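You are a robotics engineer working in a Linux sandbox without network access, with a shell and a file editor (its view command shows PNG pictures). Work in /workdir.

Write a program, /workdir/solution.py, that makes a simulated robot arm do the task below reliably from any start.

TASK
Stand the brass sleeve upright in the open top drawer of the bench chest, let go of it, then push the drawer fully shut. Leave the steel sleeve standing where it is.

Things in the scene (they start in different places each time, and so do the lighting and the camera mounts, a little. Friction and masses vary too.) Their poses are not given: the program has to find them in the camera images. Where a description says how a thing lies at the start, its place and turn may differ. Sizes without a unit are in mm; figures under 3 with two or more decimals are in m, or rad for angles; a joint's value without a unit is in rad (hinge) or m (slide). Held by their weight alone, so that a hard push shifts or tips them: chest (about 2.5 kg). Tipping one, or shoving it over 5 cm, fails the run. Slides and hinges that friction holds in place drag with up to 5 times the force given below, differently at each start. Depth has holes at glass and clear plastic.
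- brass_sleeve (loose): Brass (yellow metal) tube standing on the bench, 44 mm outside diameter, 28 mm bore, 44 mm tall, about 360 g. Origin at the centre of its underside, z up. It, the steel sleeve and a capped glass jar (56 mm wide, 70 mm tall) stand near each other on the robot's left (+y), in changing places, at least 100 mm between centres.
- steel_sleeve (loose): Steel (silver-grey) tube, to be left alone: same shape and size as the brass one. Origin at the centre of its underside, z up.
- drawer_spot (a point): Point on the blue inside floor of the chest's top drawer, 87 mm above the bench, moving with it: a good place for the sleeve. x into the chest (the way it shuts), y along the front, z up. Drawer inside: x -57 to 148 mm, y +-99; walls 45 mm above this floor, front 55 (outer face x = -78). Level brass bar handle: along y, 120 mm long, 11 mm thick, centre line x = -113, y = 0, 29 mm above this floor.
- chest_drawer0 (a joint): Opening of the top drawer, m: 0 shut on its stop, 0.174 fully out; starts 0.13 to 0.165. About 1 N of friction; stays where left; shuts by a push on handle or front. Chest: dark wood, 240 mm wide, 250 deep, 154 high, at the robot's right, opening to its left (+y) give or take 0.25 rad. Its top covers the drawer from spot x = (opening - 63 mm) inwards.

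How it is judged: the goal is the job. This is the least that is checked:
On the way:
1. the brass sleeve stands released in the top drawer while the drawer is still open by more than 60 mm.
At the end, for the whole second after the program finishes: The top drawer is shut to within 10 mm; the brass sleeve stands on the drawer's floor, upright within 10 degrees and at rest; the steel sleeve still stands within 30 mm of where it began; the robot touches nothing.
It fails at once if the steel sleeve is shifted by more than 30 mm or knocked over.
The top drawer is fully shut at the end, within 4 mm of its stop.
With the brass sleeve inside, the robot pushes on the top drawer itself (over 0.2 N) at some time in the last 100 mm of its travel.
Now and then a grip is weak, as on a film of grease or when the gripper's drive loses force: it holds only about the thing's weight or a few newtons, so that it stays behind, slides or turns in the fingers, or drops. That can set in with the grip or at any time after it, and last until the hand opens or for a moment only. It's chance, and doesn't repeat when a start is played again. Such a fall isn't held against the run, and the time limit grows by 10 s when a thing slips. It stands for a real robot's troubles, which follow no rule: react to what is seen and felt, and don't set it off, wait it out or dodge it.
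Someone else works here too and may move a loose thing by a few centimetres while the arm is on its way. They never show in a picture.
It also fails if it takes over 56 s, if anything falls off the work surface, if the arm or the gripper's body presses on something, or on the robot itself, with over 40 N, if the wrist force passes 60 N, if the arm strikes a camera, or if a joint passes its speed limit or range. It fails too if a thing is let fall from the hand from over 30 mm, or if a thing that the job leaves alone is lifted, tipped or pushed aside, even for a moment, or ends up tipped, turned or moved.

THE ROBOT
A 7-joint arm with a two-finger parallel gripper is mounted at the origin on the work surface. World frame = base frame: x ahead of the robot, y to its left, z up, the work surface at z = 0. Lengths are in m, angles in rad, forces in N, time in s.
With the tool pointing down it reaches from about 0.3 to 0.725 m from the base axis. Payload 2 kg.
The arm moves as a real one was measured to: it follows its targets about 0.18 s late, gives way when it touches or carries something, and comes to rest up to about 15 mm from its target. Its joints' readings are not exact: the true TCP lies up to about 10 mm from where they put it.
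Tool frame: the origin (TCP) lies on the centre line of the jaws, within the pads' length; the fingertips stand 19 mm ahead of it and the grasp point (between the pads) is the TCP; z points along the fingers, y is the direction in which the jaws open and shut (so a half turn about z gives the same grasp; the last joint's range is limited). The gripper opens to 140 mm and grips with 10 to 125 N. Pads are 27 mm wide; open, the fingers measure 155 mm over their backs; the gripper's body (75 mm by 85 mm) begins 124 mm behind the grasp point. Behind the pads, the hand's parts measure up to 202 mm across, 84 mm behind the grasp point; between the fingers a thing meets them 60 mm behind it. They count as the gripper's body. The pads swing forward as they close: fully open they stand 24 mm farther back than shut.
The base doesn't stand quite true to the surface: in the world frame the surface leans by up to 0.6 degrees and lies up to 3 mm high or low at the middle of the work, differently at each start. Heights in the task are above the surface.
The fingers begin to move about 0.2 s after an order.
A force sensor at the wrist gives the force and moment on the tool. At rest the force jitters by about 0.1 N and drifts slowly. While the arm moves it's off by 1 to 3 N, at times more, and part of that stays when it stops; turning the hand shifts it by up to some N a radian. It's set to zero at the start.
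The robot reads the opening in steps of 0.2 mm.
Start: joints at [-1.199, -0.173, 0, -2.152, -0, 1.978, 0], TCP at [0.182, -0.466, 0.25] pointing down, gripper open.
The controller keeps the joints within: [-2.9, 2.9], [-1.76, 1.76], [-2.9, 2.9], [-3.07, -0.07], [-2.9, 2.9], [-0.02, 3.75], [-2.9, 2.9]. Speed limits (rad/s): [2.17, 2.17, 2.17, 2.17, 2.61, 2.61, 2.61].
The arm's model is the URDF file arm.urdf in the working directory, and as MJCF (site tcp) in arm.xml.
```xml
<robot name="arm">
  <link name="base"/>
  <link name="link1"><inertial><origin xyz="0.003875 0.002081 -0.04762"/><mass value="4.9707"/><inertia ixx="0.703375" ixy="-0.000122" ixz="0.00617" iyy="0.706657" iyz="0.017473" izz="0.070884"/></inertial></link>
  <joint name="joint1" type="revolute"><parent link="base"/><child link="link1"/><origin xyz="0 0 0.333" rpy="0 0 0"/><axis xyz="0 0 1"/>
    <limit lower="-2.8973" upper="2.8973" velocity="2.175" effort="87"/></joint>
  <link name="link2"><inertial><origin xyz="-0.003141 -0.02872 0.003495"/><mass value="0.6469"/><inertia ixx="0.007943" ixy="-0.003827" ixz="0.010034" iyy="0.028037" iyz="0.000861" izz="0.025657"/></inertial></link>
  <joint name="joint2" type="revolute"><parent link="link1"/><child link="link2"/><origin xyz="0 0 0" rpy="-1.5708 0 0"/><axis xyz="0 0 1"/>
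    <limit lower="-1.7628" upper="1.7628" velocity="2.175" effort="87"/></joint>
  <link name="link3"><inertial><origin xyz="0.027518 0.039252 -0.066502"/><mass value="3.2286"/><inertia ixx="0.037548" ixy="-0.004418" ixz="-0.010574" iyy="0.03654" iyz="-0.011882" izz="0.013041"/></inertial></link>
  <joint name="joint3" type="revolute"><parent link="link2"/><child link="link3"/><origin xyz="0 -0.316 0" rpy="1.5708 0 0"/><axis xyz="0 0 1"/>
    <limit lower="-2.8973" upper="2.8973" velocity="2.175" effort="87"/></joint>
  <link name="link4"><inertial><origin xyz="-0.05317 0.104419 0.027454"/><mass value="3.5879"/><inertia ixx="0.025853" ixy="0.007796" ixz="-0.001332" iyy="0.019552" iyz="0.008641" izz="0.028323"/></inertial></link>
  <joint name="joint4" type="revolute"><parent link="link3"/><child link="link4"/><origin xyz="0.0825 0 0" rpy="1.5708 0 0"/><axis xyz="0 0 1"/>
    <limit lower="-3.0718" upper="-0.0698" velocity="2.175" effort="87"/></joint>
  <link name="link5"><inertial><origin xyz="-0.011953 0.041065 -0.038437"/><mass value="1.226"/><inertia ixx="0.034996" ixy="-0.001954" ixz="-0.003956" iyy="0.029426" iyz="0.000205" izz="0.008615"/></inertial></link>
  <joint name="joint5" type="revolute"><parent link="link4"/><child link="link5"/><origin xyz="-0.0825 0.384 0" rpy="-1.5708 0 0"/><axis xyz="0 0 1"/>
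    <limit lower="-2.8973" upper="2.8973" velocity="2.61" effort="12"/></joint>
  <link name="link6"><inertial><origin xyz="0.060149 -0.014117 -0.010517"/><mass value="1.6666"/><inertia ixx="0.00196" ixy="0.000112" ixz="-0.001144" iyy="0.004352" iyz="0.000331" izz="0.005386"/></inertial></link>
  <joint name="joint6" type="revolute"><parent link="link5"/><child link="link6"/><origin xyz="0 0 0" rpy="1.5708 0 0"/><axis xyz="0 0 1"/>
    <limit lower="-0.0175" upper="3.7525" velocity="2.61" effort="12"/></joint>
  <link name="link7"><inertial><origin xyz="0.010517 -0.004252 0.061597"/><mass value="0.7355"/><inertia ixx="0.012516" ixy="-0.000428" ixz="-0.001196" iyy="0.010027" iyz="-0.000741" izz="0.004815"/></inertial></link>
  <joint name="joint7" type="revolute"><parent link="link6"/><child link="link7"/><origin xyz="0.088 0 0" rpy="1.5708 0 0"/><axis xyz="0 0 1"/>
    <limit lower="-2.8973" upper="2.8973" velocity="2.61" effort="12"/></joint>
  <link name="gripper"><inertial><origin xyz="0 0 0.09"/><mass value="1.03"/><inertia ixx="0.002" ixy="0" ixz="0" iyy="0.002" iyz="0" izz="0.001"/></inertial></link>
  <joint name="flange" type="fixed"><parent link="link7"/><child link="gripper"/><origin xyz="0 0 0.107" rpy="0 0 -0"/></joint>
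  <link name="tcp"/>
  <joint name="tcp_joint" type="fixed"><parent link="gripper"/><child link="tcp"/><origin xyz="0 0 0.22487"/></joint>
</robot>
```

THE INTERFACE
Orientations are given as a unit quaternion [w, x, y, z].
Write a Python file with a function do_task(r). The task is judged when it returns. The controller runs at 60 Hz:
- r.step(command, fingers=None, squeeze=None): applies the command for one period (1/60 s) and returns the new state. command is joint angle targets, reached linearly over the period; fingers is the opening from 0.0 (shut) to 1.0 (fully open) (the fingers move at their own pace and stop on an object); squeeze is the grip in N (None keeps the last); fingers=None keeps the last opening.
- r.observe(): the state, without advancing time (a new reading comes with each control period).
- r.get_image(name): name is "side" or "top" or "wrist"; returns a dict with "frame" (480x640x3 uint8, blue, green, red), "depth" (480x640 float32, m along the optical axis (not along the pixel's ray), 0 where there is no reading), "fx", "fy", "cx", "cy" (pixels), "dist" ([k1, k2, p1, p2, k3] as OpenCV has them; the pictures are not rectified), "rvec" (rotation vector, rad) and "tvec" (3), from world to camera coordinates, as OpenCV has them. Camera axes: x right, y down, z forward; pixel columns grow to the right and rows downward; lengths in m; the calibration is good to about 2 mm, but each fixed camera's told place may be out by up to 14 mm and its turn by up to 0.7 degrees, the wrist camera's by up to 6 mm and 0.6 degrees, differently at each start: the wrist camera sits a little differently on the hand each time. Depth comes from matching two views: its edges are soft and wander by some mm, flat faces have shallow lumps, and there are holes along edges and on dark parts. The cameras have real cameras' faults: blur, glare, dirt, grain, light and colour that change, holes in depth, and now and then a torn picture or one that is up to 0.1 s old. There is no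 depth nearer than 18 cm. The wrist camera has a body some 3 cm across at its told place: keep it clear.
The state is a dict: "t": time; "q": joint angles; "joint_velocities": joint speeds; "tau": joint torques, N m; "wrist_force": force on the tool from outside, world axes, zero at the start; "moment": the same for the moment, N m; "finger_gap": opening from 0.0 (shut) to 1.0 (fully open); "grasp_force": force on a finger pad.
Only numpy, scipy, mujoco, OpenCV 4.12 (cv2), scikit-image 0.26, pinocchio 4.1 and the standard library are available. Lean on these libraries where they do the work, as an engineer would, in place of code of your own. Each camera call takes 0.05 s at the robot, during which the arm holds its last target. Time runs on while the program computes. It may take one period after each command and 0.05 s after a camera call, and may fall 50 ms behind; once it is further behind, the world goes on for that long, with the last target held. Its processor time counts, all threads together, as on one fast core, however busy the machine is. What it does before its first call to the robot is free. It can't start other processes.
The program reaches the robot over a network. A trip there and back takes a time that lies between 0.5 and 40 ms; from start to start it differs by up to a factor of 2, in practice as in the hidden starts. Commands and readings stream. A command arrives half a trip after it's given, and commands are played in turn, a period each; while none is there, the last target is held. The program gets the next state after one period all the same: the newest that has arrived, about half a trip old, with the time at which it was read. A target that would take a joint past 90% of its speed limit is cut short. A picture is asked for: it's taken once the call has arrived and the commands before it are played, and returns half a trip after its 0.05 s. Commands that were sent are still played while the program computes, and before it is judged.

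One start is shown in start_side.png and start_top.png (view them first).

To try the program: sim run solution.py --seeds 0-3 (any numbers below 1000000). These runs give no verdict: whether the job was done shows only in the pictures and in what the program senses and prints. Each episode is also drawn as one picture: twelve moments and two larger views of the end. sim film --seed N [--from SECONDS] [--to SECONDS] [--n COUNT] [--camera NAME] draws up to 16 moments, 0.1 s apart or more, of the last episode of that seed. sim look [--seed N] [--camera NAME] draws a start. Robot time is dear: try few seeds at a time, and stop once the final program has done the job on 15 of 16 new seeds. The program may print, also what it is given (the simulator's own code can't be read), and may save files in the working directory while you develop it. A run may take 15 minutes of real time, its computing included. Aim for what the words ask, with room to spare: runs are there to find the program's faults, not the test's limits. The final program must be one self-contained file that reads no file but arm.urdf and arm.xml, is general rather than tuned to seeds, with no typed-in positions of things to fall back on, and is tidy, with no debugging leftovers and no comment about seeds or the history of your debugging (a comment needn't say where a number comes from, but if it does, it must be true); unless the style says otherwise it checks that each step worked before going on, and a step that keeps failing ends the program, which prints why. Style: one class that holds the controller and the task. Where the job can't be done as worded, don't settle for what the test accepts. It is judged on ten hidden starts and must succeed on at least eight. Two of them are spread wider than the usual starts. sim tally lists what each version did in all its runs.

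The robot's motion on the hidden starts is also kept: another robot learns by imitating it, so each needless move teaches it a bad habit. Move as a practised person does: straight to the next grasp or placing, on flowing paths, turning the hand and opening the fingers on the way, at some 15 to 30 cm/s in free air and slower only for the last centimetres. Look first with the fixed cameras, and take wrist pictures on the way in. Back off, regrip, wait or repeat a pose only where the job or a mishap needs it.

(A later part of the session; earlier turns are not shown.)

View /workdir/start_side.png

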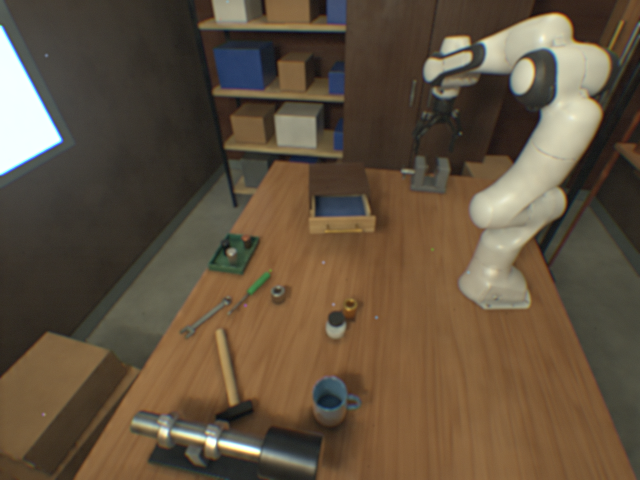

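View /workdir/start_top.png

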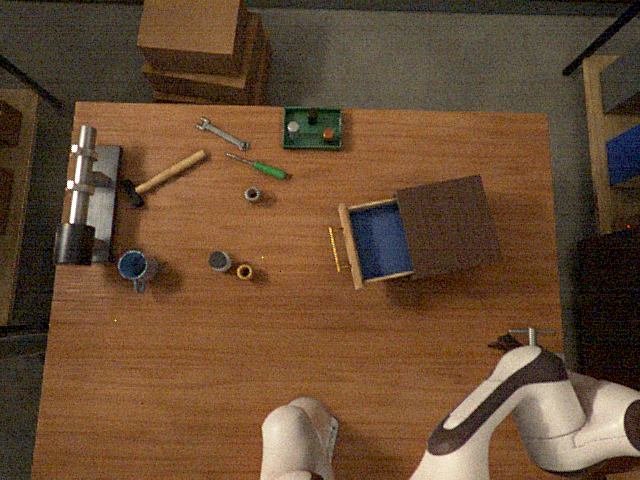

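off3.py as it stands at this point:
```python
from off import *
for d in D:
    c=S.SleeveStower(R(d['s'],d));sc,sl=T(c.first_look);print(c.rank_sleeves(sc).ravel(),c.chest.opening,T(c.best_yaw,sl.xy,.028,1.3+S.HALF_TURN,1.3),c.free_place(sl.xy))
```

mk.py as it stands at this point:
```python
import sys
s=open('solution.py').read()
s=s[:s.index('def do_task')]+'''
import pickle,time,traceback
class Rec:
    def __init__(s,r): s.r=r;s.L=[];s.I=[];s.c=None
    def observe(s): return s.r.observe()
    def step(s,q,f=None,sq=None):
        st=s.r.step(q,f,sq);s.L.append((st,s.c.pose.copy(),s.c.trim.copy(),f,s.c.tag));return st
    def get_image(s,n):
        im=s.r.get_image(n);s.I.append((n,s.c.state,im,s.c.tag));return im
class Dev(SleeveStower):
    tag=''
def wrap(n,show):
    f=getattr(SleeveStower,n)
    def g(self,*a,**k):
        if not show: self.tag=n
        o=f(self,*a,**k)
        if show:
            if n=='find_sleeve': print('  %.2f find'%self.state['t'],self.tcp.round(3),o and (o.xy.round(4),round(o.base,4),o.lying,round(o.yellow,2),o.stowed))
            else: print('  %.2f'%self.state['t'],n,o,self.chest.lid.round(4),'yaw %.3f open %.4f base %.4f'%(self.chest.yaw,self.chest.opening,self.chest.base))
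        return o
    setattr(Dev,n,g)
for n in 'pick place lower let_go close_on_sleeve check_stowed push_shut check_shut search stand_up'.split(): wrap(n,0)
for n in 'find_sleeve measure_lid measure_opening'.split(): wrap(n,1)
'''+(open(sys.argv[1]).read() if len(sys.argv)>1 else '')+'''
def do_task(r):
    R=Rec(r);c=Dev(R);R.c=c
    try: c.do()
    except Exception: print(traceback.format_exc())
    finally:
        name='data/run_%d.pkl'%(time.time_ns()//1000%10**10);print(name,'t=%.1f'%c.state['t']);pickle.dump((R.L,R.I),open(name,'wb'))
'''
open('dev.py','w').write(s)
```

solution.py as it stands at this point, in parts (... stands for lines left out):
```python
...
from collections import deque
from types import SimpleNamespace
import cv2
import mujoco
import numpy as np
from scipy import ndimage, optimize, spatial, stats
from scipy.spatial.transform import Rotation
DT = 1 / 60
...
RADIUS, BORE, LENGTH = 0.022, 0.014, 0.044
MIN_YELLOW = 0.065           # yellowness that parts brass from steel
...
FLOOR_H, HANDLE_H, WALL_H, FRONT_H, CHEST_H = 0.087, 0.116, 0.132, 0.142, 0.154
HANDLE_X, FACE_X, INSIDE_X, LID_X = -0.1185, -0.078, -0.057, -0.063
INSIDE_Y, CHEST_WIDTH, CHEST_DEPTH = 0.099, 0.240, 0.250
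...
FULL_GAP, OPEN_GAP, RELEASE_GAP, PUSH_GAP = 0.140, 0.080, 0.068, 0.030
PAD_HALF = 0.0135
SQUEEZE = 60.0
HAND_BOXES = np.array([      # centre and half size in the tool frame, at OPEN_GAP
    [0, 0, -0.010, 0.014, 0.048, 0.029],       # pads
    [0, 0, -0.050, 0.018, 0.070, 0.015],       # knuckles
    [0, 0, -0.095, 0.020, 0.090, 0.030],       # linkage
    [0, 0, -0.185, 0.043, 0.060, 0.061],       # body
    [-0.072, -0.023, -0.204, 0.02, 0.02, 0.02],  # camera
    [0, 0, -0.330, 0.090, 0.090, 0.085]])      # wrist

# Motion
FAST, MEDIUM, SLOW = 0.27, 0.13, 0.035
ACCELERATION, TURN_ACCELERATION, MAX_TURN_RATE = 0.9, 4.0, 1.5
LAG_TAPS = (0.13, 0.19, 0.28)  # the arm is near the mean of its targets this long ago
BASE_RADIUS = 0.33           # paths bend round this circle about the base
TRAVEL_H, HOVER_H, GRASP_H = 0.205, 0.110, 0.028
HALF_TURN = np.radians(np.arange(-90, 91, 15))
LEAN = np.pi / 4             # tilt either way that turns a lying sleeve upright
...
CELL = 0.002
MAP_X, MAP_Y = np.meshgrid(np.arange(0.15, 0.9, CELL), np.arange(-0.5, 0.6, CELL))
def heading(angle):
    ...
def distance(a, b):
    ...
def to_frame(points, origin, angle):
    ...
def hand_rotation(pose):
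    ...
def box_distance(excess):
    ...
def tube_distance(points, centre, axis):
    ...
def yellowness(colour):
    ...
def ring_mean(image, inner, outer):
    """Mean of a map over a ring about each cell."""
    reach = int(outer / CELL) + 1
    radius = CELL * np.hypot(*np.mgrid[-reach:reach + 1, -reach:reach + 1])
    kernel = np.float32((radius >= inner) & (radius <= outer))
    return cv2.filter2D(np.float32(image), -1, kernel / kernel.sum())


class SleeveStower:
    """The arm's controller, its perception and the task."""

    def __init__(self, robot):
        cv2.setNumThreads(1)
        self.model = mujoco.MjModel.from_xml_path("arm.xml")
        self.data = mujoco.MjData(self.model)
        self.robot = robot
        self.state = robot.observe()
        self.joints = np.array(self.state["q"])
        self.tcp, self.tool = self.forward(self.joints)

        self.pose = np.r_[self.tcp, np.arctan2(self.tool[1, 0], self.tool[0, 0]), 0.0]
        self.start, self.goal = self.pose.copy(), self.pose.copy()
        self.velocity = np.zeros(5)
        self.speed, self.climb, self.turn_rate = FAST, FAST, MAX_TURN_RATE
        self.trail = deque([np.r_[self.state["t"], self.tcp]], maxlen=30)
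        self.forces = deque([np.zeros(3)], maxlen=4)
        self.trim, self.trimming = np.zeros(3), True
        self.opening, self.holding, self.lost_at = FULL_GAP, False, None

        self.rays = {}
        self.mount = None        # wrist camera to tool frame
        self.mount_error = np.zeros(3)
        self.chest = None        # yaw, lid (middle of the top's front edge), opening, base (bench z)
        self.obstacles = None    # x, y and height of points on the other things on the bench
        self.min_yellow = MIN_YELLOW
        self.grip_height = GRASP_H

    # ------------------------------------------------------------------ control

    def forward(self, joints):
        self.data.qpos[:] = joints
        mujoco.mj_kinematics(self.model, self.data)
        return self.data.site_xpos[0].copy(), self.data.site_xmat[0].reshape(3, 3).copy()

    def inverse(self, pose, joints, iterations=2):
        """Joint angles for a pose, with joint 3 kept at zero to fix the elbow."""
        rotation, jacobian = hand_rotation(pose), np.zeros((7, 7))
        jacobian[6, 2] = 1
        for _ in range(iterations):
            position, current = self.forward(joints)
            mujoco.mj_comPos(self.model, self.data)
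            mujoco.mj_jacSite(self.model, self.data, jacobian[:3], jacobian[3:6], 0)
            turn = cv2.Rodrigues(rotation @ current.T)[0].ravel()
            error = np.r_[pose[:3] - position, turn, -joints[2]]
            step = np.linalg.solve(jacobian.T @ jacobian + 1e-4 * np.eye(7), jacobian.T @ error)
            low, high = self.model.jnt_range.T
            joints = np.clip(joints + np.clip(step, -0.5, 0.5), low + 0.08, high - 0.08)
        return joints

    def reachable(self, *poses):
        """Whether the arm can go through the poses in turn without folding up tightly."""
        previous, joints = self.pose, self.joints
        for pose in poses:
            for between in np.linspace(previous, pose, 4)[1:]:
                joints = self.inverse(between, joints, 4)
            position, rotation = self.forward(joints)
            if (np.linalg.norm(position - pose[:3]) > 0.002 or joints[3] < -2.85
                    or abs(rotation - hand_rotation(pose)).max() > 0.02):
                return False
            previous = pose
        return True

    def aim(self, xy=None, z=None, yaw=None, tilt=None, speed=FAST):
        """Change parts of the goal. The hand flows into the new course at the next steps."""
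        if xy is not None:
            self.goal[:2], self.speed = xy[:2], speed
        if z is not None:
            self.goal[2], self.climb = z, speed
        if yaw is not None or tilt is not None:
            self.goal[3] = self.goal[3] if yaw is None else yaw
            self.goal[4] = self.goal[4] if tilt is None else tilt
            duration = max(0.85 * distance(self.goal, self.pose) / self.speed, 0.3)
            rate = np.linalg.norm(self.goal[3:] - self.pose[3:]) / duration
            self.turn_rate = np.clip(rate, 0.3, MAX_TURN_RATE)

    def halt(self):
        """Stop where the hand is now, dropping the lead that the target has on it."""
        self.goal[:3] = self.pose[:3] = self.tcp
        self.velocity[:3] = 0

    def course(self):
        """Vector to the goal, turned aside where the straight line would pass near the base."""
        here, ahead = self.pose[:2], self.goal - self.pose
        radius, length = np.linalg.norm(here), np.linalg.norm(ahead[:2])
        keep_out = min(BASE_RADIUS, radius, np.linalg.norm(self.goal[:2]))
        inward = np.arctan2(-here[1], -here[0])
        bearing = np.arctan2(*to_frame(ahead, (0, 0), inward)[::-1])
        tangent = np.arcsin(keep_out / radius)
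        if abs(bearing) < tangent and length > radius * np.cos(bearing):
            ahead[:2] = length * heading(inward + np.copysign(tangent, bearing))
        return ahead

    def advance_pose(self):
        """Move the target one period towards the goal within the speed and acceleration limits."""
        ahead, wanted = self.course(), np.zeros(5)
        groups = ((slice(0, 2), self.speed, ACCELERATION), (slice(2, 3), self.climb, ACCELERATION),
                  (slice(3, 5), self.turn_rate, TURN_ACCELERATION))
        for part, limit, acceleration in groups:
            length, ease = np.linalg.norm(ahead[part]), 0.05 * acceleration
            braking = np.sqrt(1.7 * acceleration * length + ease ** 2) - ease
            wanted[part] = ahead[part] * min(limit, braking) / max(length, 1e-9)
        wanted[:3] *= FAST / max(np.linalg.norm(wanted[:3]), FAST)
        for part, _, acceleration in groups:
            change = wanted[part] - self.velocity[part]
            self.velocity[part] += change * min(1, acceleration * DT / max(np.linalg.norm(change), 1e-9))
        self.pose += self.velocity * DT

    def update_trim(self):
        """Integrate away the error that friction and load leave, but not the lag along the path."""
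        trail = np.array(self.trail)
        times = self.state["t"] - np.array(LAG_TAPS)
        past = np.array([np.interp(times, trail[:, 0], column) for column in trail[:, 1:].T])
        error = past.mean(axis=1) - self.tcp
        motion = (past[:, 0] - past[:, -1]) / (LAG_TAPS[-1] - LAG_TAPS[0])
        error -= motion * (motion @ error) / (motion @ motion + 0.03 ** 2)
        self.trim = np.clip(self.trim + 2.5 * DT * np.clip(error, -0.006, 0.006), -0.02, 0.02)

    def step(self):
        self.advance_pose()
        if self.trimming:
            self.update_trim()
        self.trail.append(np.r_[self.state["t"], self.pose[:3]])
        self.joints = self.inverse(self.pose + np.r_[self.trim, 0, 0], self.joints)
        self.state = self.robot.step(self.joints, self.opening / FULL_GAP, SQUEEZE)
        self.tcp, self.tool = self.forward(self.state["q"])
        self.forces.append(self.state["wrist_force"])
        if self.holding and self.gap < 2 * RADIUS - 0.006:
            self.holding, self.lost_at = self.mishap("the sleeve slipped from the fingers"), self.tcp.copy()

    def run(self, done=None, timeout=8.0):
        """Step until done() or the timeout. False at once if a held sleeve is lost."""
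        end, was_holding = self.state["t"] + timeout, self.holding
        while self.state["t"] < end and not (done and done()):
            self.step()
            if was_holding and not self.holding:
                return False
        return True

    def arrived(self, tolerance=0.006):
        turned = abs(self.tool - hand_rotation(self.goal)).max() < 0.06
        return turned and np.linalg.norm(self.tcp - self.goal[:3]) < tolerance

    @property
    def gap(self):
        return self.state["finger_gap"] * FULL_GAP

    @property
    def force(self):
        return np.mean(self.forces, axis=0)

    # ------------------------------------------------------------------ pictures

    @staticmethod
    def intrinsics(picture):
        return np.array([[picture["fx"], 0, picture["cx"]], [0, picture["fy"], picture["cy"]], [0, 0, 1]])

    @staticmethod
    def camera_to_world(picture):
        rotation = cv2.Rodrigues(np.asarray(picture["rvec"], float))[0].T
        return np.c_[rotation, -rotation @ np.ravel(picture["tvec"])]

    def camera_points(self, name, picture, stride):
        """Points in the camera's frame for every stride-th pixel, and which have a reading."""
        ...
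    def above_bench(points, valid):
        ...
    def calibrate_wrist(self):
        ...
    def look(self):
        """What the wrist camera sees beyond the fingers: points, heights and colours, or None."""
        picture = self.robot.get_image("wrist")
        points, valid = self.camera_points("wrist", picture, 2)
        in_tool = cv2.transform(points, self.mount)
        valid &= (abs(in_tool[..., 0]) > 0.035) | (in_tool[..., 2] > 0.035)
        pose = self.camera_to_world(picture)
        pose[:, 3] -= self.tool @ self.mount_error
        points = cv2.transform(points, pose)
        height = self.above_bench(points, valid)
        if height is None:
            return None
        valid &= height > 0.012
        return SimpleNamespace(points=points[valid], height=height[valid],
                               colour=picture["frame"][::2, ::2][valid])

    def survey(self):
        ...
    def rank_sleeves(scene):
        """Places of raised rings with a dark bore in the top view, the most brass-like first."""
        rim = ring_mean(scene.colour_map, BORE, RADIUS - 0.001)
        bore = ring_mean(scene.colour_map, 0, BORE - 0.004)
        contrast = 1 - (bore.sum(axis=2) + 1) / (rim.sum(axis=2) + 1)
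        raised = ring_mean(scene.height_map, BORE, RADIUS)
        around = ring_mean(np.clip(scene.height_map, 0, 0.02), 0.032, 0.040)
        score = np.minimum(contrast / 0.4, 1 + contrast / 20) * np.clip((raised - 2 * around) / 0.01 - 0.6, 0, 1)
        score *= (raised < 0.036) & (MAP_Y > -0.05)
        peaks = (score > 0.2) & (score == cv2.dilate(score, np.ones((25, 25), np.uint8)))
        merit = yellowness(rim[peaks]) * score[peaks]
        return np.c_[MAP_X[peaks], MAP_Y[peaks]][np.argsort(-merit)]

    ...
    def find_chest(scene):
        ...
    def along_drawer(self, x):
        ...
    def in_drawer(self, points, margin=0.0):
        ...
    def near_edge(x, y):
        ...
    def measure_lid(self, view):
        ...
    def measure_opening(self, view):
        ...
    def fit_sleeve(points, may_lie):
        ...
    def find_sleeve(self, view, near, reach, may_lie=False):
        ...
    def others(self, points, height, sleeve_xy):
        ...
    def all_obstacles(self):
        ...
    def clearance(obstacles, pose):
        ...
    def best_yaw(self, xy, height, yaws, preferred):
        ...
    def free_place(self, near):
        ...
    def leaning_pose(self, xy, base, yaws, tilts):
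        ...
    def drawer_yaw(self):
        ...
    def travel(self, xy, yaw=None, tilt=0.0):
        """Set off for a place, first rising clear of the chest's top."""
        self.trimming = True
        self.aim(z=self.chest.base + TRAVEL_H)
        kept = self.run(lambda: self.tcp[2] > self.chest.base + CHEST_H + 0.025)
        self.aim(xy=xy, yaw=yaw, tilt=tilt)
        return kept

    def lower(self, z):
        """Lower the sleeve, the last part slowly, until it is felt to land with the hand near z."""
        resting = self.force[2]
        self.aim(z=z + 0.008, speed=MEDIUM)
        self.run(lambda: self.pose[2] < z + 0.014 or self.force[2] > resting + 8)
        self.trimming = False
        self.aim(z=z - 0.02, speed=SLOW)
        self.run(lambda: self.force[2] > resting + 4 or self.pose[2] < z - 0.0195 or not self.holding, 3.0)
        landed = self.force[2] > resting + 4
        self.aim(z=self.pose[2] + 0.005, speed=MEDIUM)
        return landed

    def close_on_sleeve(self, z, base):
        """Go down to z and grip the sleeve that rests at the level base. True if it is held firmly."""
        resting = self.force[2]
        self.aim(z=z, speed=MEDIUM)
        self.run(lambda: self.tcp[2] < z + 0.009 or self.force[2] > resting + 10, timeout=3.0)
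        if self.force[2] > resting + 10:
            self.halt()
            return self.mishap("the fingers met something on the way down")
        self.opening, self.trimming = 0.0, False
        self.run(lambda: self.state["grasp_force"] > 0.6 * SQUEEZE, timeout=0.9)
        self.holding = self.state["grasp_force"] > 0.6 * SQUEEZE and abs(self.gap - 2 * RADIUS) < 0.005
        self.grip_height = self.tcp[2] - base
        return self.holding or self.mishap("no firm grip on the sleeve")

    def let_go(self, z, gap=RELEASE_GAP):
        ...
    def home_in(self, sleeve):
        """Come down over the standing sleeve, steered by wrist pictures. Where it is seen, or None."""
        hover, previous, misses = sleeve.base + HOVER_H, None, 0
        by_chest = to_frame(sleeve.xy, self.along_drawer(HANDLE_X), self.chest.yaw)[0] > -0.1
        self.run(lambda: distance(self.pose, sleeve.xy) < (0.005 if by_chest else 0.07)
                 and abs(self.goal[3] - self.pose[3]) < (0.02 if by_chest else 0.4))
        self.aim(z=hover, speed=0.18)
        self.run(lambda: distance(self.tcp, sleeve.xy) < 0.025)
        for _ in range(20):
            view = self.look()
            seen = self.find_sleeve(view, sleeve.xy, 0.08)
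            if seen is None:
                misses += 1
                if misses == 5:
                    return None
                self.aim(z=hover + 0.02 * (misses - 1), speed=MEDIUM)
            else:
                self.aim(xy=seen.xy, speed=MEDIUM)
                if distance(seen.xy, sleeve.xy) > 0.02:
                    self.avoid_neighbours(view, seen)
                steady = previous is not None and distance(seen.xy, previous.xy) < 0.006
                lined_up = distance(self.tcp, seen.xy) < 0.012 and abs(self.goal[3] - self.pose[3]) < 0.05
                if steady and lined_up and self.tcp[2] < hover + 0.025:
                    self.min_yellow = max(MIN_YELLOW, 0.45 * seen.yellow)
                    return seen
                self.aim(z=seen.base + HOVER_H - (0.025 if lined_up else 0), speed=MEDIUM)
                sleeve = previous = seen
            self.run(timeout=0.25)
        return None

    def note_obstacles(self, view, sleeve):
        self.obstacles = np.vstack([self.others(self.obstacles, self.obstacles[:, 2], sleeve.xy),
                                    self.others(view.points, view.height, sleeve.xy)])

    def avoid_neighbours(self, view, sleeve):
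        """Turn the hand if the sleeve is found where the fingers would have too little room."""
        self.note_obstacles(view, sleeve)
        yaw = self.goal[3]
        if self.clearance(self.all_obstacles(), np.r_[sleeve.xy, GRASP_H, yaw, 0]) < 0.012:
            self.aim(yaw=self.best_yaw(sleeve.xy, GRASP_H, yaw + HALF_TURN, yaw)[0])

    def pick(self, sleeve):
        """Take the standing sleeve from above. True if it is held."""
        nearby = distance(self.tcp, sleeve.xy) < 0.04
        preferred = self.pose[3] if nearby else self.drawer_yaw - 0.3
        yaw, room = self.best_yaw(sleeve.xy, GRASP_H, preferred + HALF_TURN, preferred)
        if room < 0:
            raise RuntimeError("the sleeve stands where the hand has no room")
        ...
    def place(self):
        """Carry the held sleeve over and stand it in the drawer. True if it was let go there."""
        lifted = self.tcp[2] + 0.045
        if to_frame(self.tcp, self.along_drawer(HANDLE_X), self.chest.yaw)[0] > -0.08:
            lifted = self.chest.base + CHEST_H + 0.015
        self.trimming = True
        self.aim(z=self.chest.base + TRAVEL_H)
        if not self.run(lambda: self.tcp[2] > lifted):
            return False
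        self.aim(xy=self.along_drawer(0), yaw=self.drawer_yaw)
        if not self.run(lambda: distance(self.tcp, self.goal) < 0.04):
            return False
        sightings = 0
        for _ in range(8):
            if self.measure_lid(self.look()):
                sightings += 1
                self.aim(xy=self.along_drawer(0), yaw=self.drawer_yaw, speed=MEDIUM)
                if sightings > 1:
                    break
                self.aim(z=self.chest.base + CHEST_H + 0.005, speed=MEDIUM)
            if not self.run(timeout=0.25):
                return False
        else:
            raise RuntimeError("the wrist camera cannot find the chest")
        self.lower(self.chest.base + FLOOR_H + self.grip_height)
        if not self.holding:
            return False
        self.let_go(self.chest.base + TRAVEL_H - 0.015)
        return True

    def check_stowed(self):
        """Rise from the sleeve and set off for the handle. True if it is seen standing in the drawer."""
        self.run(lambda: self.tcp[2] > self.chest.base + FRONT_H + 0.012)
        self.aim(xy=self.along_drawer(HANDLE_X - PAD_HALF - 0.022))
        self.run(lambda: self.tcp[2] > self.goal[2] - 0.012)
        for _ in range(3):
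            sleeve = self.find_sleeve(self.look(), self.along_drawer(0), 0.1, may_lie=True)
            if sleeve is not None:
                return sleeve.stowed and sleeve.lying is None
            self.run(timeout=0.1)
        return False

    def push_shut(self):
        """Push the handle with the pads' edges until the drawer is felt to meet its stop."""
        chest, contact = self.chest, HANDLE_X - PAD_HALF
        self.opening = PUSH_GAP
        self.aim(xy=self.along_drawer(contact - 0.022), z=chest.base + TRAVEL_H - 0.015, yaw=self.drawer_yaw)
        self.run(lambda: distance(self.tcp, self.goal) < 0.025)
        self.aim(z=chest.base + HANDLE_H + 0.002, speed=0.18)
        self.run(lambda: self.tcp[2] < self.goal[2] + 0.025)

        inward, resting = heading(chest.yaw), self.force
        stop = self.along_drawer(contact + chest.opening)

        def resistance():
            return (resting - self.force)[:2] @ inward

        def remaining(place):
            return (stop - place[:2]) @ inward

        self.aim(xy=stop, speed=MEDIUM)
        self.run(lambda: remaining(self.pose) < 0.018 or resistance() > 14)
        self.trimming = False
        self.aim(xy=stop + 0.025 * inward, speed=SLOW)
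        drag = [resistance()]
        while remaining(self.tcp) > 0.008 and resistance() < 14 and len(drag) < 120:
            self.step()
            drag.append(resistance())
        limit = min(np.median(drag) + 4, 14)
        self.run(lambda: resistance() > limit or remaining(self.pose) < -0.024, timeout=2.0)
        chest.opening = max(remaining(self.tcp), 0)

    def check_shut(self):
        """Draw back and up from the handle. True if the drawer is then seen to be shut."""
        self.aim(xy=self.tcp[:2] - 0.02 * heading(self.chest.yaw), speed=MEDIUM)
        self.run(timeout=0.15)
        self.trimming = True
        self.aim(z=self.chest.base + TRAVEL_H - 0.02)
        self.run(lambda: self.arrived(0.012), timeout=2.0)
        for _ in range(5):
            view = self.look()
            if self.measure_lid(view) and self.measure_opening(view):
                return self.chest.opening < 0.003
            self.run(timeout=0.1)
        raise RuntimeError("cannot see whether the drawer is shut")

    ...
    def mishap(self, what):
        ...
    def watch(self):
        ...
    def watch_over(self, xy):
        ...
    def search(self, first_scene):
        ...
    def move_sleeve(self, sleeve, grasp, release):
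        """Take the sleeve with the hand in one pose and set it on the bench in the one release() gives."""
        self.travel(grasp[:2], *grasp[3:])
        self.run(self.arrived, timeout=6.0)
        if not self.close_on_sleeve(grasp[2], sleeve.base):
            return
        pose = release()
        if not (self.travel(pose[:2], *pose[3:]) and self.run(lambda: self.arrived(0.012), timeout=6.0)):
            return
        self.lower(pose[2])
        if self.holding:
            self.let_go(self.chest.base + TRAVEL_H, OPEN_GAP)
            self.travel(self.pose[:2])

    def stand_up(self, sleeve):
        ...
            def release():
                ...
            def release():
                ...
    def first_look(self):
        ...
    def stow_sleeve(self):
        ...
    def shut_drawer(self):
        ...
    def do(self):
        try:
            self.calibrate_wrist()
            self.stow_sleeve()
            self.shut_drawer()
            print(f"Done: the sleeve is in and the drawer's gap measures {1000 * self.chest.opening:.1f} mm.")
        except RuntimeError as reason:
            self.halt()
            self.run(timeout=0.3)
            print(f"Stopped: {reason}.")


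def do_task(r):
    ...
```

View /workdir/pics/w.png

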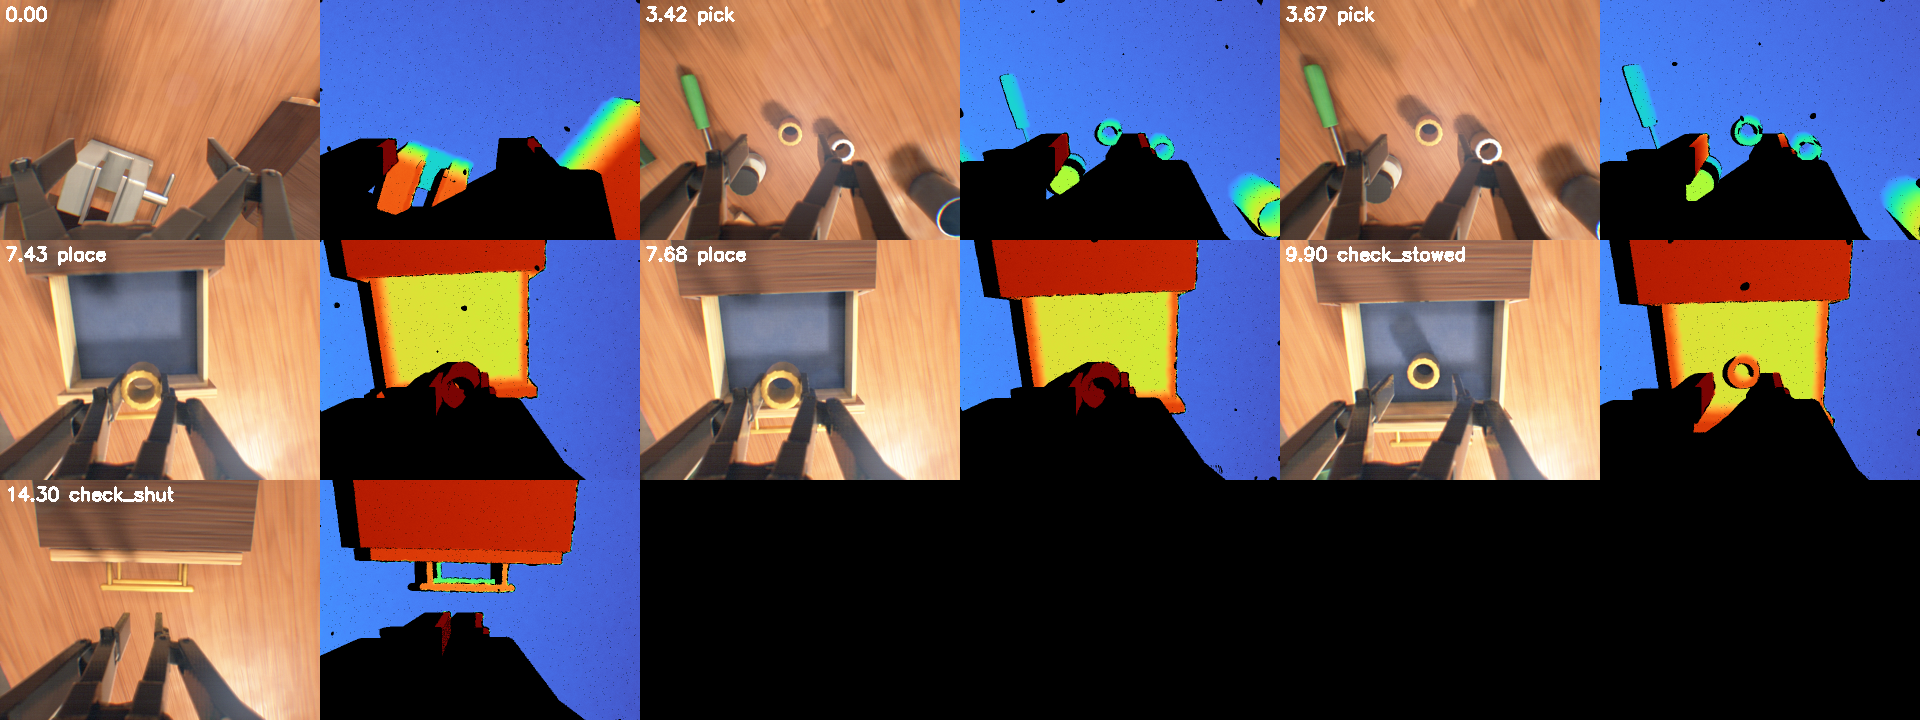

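```bash
cd /workdir; cat > ed.py <<'E'
s=open('solution.py').read()
def rep(a,b):
    global s
    assert s.count(a)==1,(s.count(a),a); s=s.replace(a,b)
def between(a,b,new):
    global s
    i=s.index(a);j=s.index(b,i); s=s[:i]+new+s[j:]
def save(): open('solution.py','w').write(s)
E
python3 - <<'E'
from ed import *
rep("score *= (raised < 0.036) & (MAP_Y > -0.05)","score *= (cv2.dilate(scene.height_map, np.ones((29, 29), np.uint8)) < LENGTH + 0.006) & (MAP_Y > -0.05)")
rep("FAST, MEDIUM, SLOW = 0.27, 0.13, 0.035","FAST, MEDIUM, SLOW = 0.27, 0.15, 0.04")
rep("np.clip(rate, 0.3, MAX_TURN_RATE)","np.clip(rate, 0.5, MAX_TURN_RATE)")
rep("""        valid &= (abs(in_tool[..., 0]) > 0.035) | (in_tool[..., 2] > 0.035)
""","""        at_hand = (abs(in_tool[..., 0]) < 0.035) & (in_tool[..., 2] < 0.035)
        between_pads = in_tool[valid & at_hand] - self.mount_error
        valid &= ~at_hand
""")
rep("""        return SimpleNamespace(points=points[valid], height=height[valid],
""","""        return SimpleNamespace(points=points[valid], height=height[valid], at_hand=between_pads,
""")
rep("between_pads = in_tool","hand_points = in_tool");rep("at_hand=between_pads","at_hand=hand_points")
rep('''"""What the wrist camera sees beyond the fingers: points, heights and colours, or None."""''','''"""Points with height and colour on the things the wrist camera sees, or None.

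        Points on and between the fingers are kept apart, in the tool frame.
        """''')
rep("""    @staticmethod
    def fit_sleeve""",'''    def measure_grip(self, view):
        """Follow the held sleeve if its rim shows that it has slid down between the pads."""
        x, y, z = view.at_hand.T
        rim = z[(abs(y) < 0.008) & (x < -0.008)]
        if len(rim) > 30:
            self.grip_height = max(self.grip_height, np.percentile(rim, 20) + LENGTH - 0.002)

    @staticmethod
    def fit_sleeve''')
between("    def lower(","    def close_on_sleeve",'''    def lower(self, z):
        """Lower the sleeve, the last part slowly, to land with the hand near z. True if that is felt."""
        resting = self.force[2]
        self.aim(z=z - 0.025, speed=MEDIUM)
        self.run(lambda: self.pose[2] < z + 0.011 or self.force[2] > resting + 8)
        self.trimming = False
        self.aim(z=z - 0.025, speed=SLOW)
        self.run(lambda: self.force[2] > resting + 4 or self.pose[2] < z - 0.0245 or not self.holding, 3.0)
        self.aim(z=self.pose[2] + 0.005, speed=MEDIUM)
        return self.holding and (self.force[2] > resting + 4 or self.mishap("the sleeve was not felt to land"))

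''')
rep("""                if distance(seen.xy, sleeve.xy) > 0.02:
                    self.avoid_neighbours(view, seen)
                steady = previous is not None and distance(seen.xy, previous.xy) < 0.006
                lined_up = distance(self.tcp, seen.xy) < 0.012 and abs(self.goal[3] - self.pose[3]) < 0.05
""","""                if previous is None or distance(seen.xy, previous.xy) > 0.01:
                    self.avoid_neighbours(view, seen)
                steady = previous and distance(seen.xy, previous.xy) + abs(seen.base - previous.base) < 0.006
                lined_up = distance(self.tcp, seen.xy) < 0.016 and abs(self.goal[3] - self.pose[3]) < 0.15
""")
between("    def note_obstacles","    def avoid_neighbours",'''    def note_obstacles(self, view, sleeve):
        """Add what a wrist view shows to the obstacles, after shifting the known ones to match it."""
        seen = self.others(view.points, view.height, sleeve.xy)
        tree, shift = spatial.cKDTree(self.obstacles), np.zeros(3)
        for _ in range(15):
            gaps, nearest = tree.query(seen - shift, distance_upper_bound=0.035)
            paired = np.isfinite(gaps)
            if paired.sum() >= 15:
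                shift[:2] = np.mean(seen[paired] - self.obstacles[nearest[paired]], axis=0)[:2]
        known = self.obstacles + shift
        self.obstacles = np.vstack([self.others(known, known[:, 2], sleeve.xy), seen])

''')
between("        sightings = 0\n","        self.let_go(self.chest.base + TRAVEL_H - 0.015)",'''        previous = None
        for _ in range(10):
            view = self.look()
            if self.measure_lid(view):
                self.measure_grip(view)
                self.aim(xy=self.along_drawer(0), yaw=self.drawer_yaw, speed=MEDIUM)
                seen = np.r_[self.chest.lid, self.chest.base]
                steady = previous is not None and np.linalg.norm(seen - previous) < 0.006
                if steady and distance(self.tcp, self.goal) < 0.032:
                    break
                self.aim(z=self.chest.base + FRONT_H + self.grip_height, speed=MEDIUM)
                previous = seen
            if not self.run(timeout=0.25):
                return False
        else:
            raise RuntimeError("the wrist camera cannot find the chest")
        if not self.lower(self.chest.base + FLOOR_H + self.grip_height):
            return False
''')
rep("self.tcp[2] > self.chest.base + FRONT_H + 0.012)","self.tcp[2] > self.chest.base + FRONT_H - 0.01)")
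rep("self.run(lambda: self.tcp[2] > self.goal[2] - 0.012)","self.run(lambda: self.tcp[2] > self.goal[2] - 0.015)")
rep("""        self.run(lambda: distance(self.tcp, self.goal) < 0.025)
        self.aim(z=chest.base + HANDLE_H""","""        self.run(lambda: to_frame(self.tcp, self.goal, chest.yaw)[0] < 0.045)
        self.aim(z=chest.base + HANDLE_H""")
rep("""        self.aim(xy=stop, speed=MEDIUM)
        self.run(lambda: remaining(self.pose) < 0.018 or""","""        self.aim(xy=stop + 0.025 * inward, speed=MEDIUM)
        self.run(lambda: remaining(self.pose) < 0.012 or""")
rep("limit = min(np.median(drag) + 4, 14)","limit = min(np.median(drag) + 3.5, 14)")
rep("""        chest.opening = max(remaining(self.tcp), 0)
""","""        self.halt()
""")
rep("""        self.run(timeout=0.15)
        self.trimming = True""","""        self.run(timeout=0.1)
        self.trimming = True""")
rep("""        self.lower(pose[2])
        if self.holding:
""","""        if self.lower(pose[2]):
""")
save()
E
sed -i "s/for n in 'find_sleeve measure_lid measure_opening'/for n in 'find_sleeve measure_lid measure_opening measure_grip'/; s/base %.4f'%(self.chest.yaw,self.chest.opening,self.chest.base)/base %.4f grip %.4f'%(self.chest.yaw,self.chest.opening,self.chest.base,self.grip_height)/" mk.py
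python3 off3.py; python3 mk.py; sim run dev.py --seeds 6-9
```

```text
   [first_look 110ms]   [best_yaw 2ms][0.396 0.184 0.524 0.136 0.654 0.522] 0.15087788568056226 (np.float64(1.3), np.float64(0.05716259686411537)) [0.3835 0.1713]
   [first_look 104ms]   [best_yaw 2ms][0.548 0.174 0.484 0.25 ] 0.1583288426553126 (np.float64(1.0382006122008507), np.float64(0.028284700514166063)) [0.5347 0.0754]
   [first_look 101ms]   [best_yaw 2ms][0.372 0.274 0.61  0.242] 0.1400246825868086 (np.float64(1.3), np.float64(0.034768920358157956)) [0.3706 0.1977]
   [first_look 104ms]   [best_yaw 2ms][0.336 0.312 0.664 0.17 ] 0.1326871941423322 (np.float64(1.3), np.float64(0.0967728201325188)) [0.3015 0.2924]
   [first_look 102ms]   [best_yaw 2ms][0.698 0.094 0.426 0.166] 0.1322658846277115 (np.float64(1.3), np.float64(0.039717534133134294)) [0.5743 0.0809]
   [first_look 101ms]   [best_yaw 2ms][0.6   0.158 0.474 0.172] 0.1501471050989439 (np.float64(1.3), np.float64(0.046787980383161114)) [0.3015 0.2924]
seed 6: ran (15.9 s, 0.1 s of it while the program computed)
  peaks (forces smoothed over 0.04 s; joint_speed as a share of its limit): {'wrist_N': 8.5, 'joint_speed': 0.5}
  printed:
      3.76 find [0.612 0.211 0.176] (array([0.6436, 0.2358]), np.float64(0.0112), None, np.float64(0.16), False)
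      4.02 find [0.623 0.224 0.135] (array([0.6439, 0.2361]), np.float64(0.0113), None, np.float64(0.11), False)
      4.28 find [0.639 0.232 0.124] (array([0.6422, 0.2363]), np.float64(0.0112), None, np.float64(0.12), False)
      4.53 find [0.647 0.237 0.124] (array([0.6425, 0.2359]), np.float64(0.011), None, np.float64(0.12), False)
      4.78 find [0.647 0.238 0.124] (array([0.6422, 0.2357]), np.float64(0.011), None, np.float64(0.16), False)
      5.03 find [0.647 0.238 0.123] (array([0.6423, 0.2356]), np.float64(0.0111), None, np.float64(0.15), False)
      5.29 find [0.647 0.237 0.123] (array([0.6415, 0.2357]), np.float64(0.0111), None, np.float64(0.15), False)
      8.64 measure_lid True [ 0.5729 -0.2301] yaw -1.630 open 0.1631 base 0.0101 grip 0.0259
      8.64 measure_grip None [ 0.5729 -0.2301] yaw -1.630 open 0.1631 base 0.0101 grip 0.0259
      8.90 measure_lid True [ 0.5725 -0.231 ] yaw -1.630 open 0.1631 base 0.0105 grip 0.0259
      8.90 measure_grip None [ 0.5725 -0.231 ] yaw -1.630 open 0.1631 base 0.0105 grip 0.0259
      10.62 find [ 0.58  -0.129  0.186] (array([ 0.5782, -0.1309]), np.float64(0.0971), None, np.float64(0.15), True)
      14.54 measure_lid True [ 0.5688 -0.2363] yaw -1.620 open 0.1631 base 0.0105 grip 0.0259
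      14.54 measure_opening True [ 0.5688 -0.2363] yaw -1.620 open -0.0007 base 0.0105 grip 0.0259
    Done: the sleeve is in and the drawer's gap measures -0.7 mm.
    data/run_3744551792.pkl t=14.5
seed 7: ran (14.91 s, 0.1 s of it while the program computed)
  peaks (forces smoothed over 0.04 s; joint_speed as a share of its limit): {'wrist_N': 9.67, 'joint_speed': 0.49}
  printed:
      3.39 find [0.458 0.183 0.175] (array([0.4756, 0.2098]), np.float64(0.0108), None, np.float64(0.18), False)
      3.65 find [0.466 0.199 0.133] (array([0.4753, 0.2094]), np.float64(0.0104), None, np.float64(0.18), False)
      3.90 find [0.473 0.207 0.121] (array([0.4752, 0.2095]), np.float64(0.0102), None, np.float64(0.17), False)
      4.15 find [0.476 0.21  0.123] (array([0.4751, 0.2097]), np.float64(0.0101), None, np.float64(0.12), False)
      4.41 find [0.476 0.21  0.122] (array([0.4748, 0.2096]), np.float64(0.0102), None, np.float64(0.15), False)
      4.67 find [0.476 0.21  0.122] (array([0.4745, 0.21  ]), np.float64(0.0102), None, np.float64(0.16), False)
      8.04 measure_lid True [ 0.5311 -0.2283] yaw -1.698 open 0.1404 base 0.0070 grip 0.0274
      8.04 measure_grip None [ 0.5311 -0.2283] yaw -1.698 open 0.1404 base 0.0070 grip 0.0274
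      8.29 measure_lid True [ 0.5305 -0.2294] yaw -1.699 open 0.1404 base 0.0069 grip 0.0274
      8.29 measure_grip None [ 0.5305 -0.2294] yaw -1.699 open 0.1404 base 0.0069 grip 0.0274
      10.03 find [ 0.545 -0.151  0.184] (array([ 0.5478, -0.1546]), np.float64(0.0948), None, np.float64(0.17), True)
      13.55 measure_lid True [ 0.5305 -0.2297] yaw -1.697 open 0.1404 base 0.0066 grip 0.0274
      13.55 measure_opening True [ 0.5305 -0.2297] yaw -1.697 open -0.0010 base 0.0066 grip 0.0274
    Done: the sleeve is in and the drawer's gap measures -1.0 mm.
    data/run_3744166659.pkl t=13.6
seed 8: ran (16.19 s, 0.09 s of it while the program computed)
  peaks (forces smoothed over 0.04 s; joint_speed as a share of its limit): {'wrist_N': 9.67, 'joint_speed': 0.71}; upsets: ['brass_sleeve was moved 16 mm at 3.1 s']
  printed:
      3.23 find [0.538 0.094 0.182] None
      3.48 find [0.548 0.109 0.141] (array([0.5687, 0.1401]), np.float64(0.0054), None, np.float64(0.17), False)
      3.73 find [0.552 0.112 0.122] (array([0.5681, 0.1406]), np.float64(0.0054), None, np.float64(0.17), False)
      3.98 find [0.559 0.126 0.118] (array([0.5679, 0.1399]), np.float64(0.0052), None, np.float64(0.17), False)
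      4.22 find [0.567 0.138 0.117] (array([0.5689, 0.1401]), np.float64(0.0051), None, np.float64(0.17), False)
      4.48 find [0.569 0.139 0.116] (array([0.5691, 0.1401]), np.float64(0.0051), None, np.float64(0.17), False)
      4.74 find [0.57  0.139 0.115] (array([0.5694, 0.1398]), np.float64(0.005), None, np.float64(0.18), False)
      5.00 find [0.57  0.14  0.115] (array([0.5695, 0.139 ]), np.float64(0.0052), None, np.float64(0.17), False)
      5.26 find [0.57  0.14  0.115] (array([0.5693, 0.1388]), np.float64(0.0052), None, np.float64(0.17), False)
      8.66 measure_lid True [ 0.4486 -0.298 ] yaw -1.432 open 0.1602 base 0.0061 grip 0.0272
      8.66 measure_grip None [ 0.4486 -0.298 ] yaw -1.432 open 0.1602 base 0.0061 grip 0.0272
      8.91 measure_lid True [ 0.4554 -0.2981] yaw -1.425 open 0.1602 base 0.0062 grip 0.0272
      8.91 measure_grip None [ 0.4554 -0.2981] yaw -1.425 open 0.1602 base 0.0062 grip 0.0272
      9.16 measure_lid True [ 0.4553 -0.2983] yaw -1.429 open 0.1602 base 0.0064 grip 0.0272
      9.16 measure_grip None [ 0.4553 -0.2983] yaw -1.429 open 0.1602 base 0.0064 grip 0.0272
      10.88 find [ 0.444 -0.202  0.183] (array([ 0.4412, -0.2042]), np.float64(0.0921), None, np.float64(0.16), True)
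      14.83 measure_lid True [ 0.4594 -0.3023] yaw -1.457 open 0.1602 base 0.0064 grip 0.0272
      14.83 measure_opening True [ 0.4594 -0.3023] yaw -1.457 open 0.0021 base 0.0064 grip 0.0272
    Done: the sleeve is in and the drawer's gap measures 2.1 mm.
    data/run_3746201770.pkl t=14.8
seed 9: ran (14.98 s, 0.1 s of it while the program computed)
  peaks (forces smoothed over 0.04 s; joint_speed as a share of its limit): {'wrist_N': 8.66, 'joint_speed': 0.71}; upsets: ['brass_sleeve was moved 22 mm at 3.0 s']
  printed:
      3.17 find [0.593 0.035 0.179] (array([0.5864, 0.0329]), np.float64(0.0056), None, np.float64(0.13), False)
      3.42 find [0.606 0.045 0.136] (array([0.5851, 0.0337]), np.float64(0.0058), None, np.float64(0.13), False)
      3.68 find [0.606 0.038 0.12 ] (array([0.5855, 0.0341]), np.float64(0.0058), None, np.float64(0.15), False)
      3.94 find [0.599 0.034 0.114] (array([0.5853, 0.0338]), np.float64(0.0056), None, np.float64(0.14), False)
      4.20 find [0.595 0.034 0.117] (array([0.5851, 0.0334]), np.float64(0.0056), None, np.float64(0.14), False)
      4.45 find [0.591 0.033 0.117] (array([0.5847, 0.0339]), np.float64(0.0056), None, np.float64(0.14), False)
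      4.70 find [0.588 0.033 0.116] (array([0.5844, 0.0343]), np.float64(0.0059), None, np.float64(0.14), False)
      7.65 measure_lid True [ 0.5708 -0.2971] yaw -1.432 open 0.1558 base 0.0095 grip 0.0298
      7.65 measure_grip None [ 0.5708 -0.2971] yaw -1.432 open 0.1558 base 0.0095 grip 0.0298
      7.90 measure_lid True [ 0.5632 -0.2994] yaw -1.423 open 0.1558 base 0.0095 grip 0.0298
      7.90 measure_grip None [ 0.5632 -0.2994] yaw -1.423 open 0.1558 base 0.0095 grip 0.0298
      8.16 measure_lid True [ 0.5632 -0.2996] yaw -1.433 open 0.1558 base 0.0095 grip 0.0298
      8.16 measure_grip None [ 0.5632 -0.2996] yaw -1.433 open 0.1558 base 0.0095 grip 0.0298
      9.85 find [ 0.553 -0.207  0.187] (array([ 0.5543, -0.2054]), np.float64(0.0938), None, np.float64(0.08), True)
      13.62 measure_lid True [ 0.5622 -0.2997] yaw -1.428 open 0.1558 base 0.0092 grip 0.0298
      13.62 measure_opening True [ 0.5622 -0.2997] yaw -1.428 open -0.0008 base 0.0092 grip 0.0298
    Done: the sleeve is in and the drawer's gap measures -0.8 mm.
    data/run_3744438748.pkl t=13.6
seed 6 drawn, picture: /workdir/pics/film_14_6.png
seed 7 drawn, picture: /workdir/pics/film_14_7.png
seed 8 drawn, picture: /workdir/pics/film_14_8.png
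seed 9 drawn, picture: /workdir/pics/film_14_9.png
4 run
```

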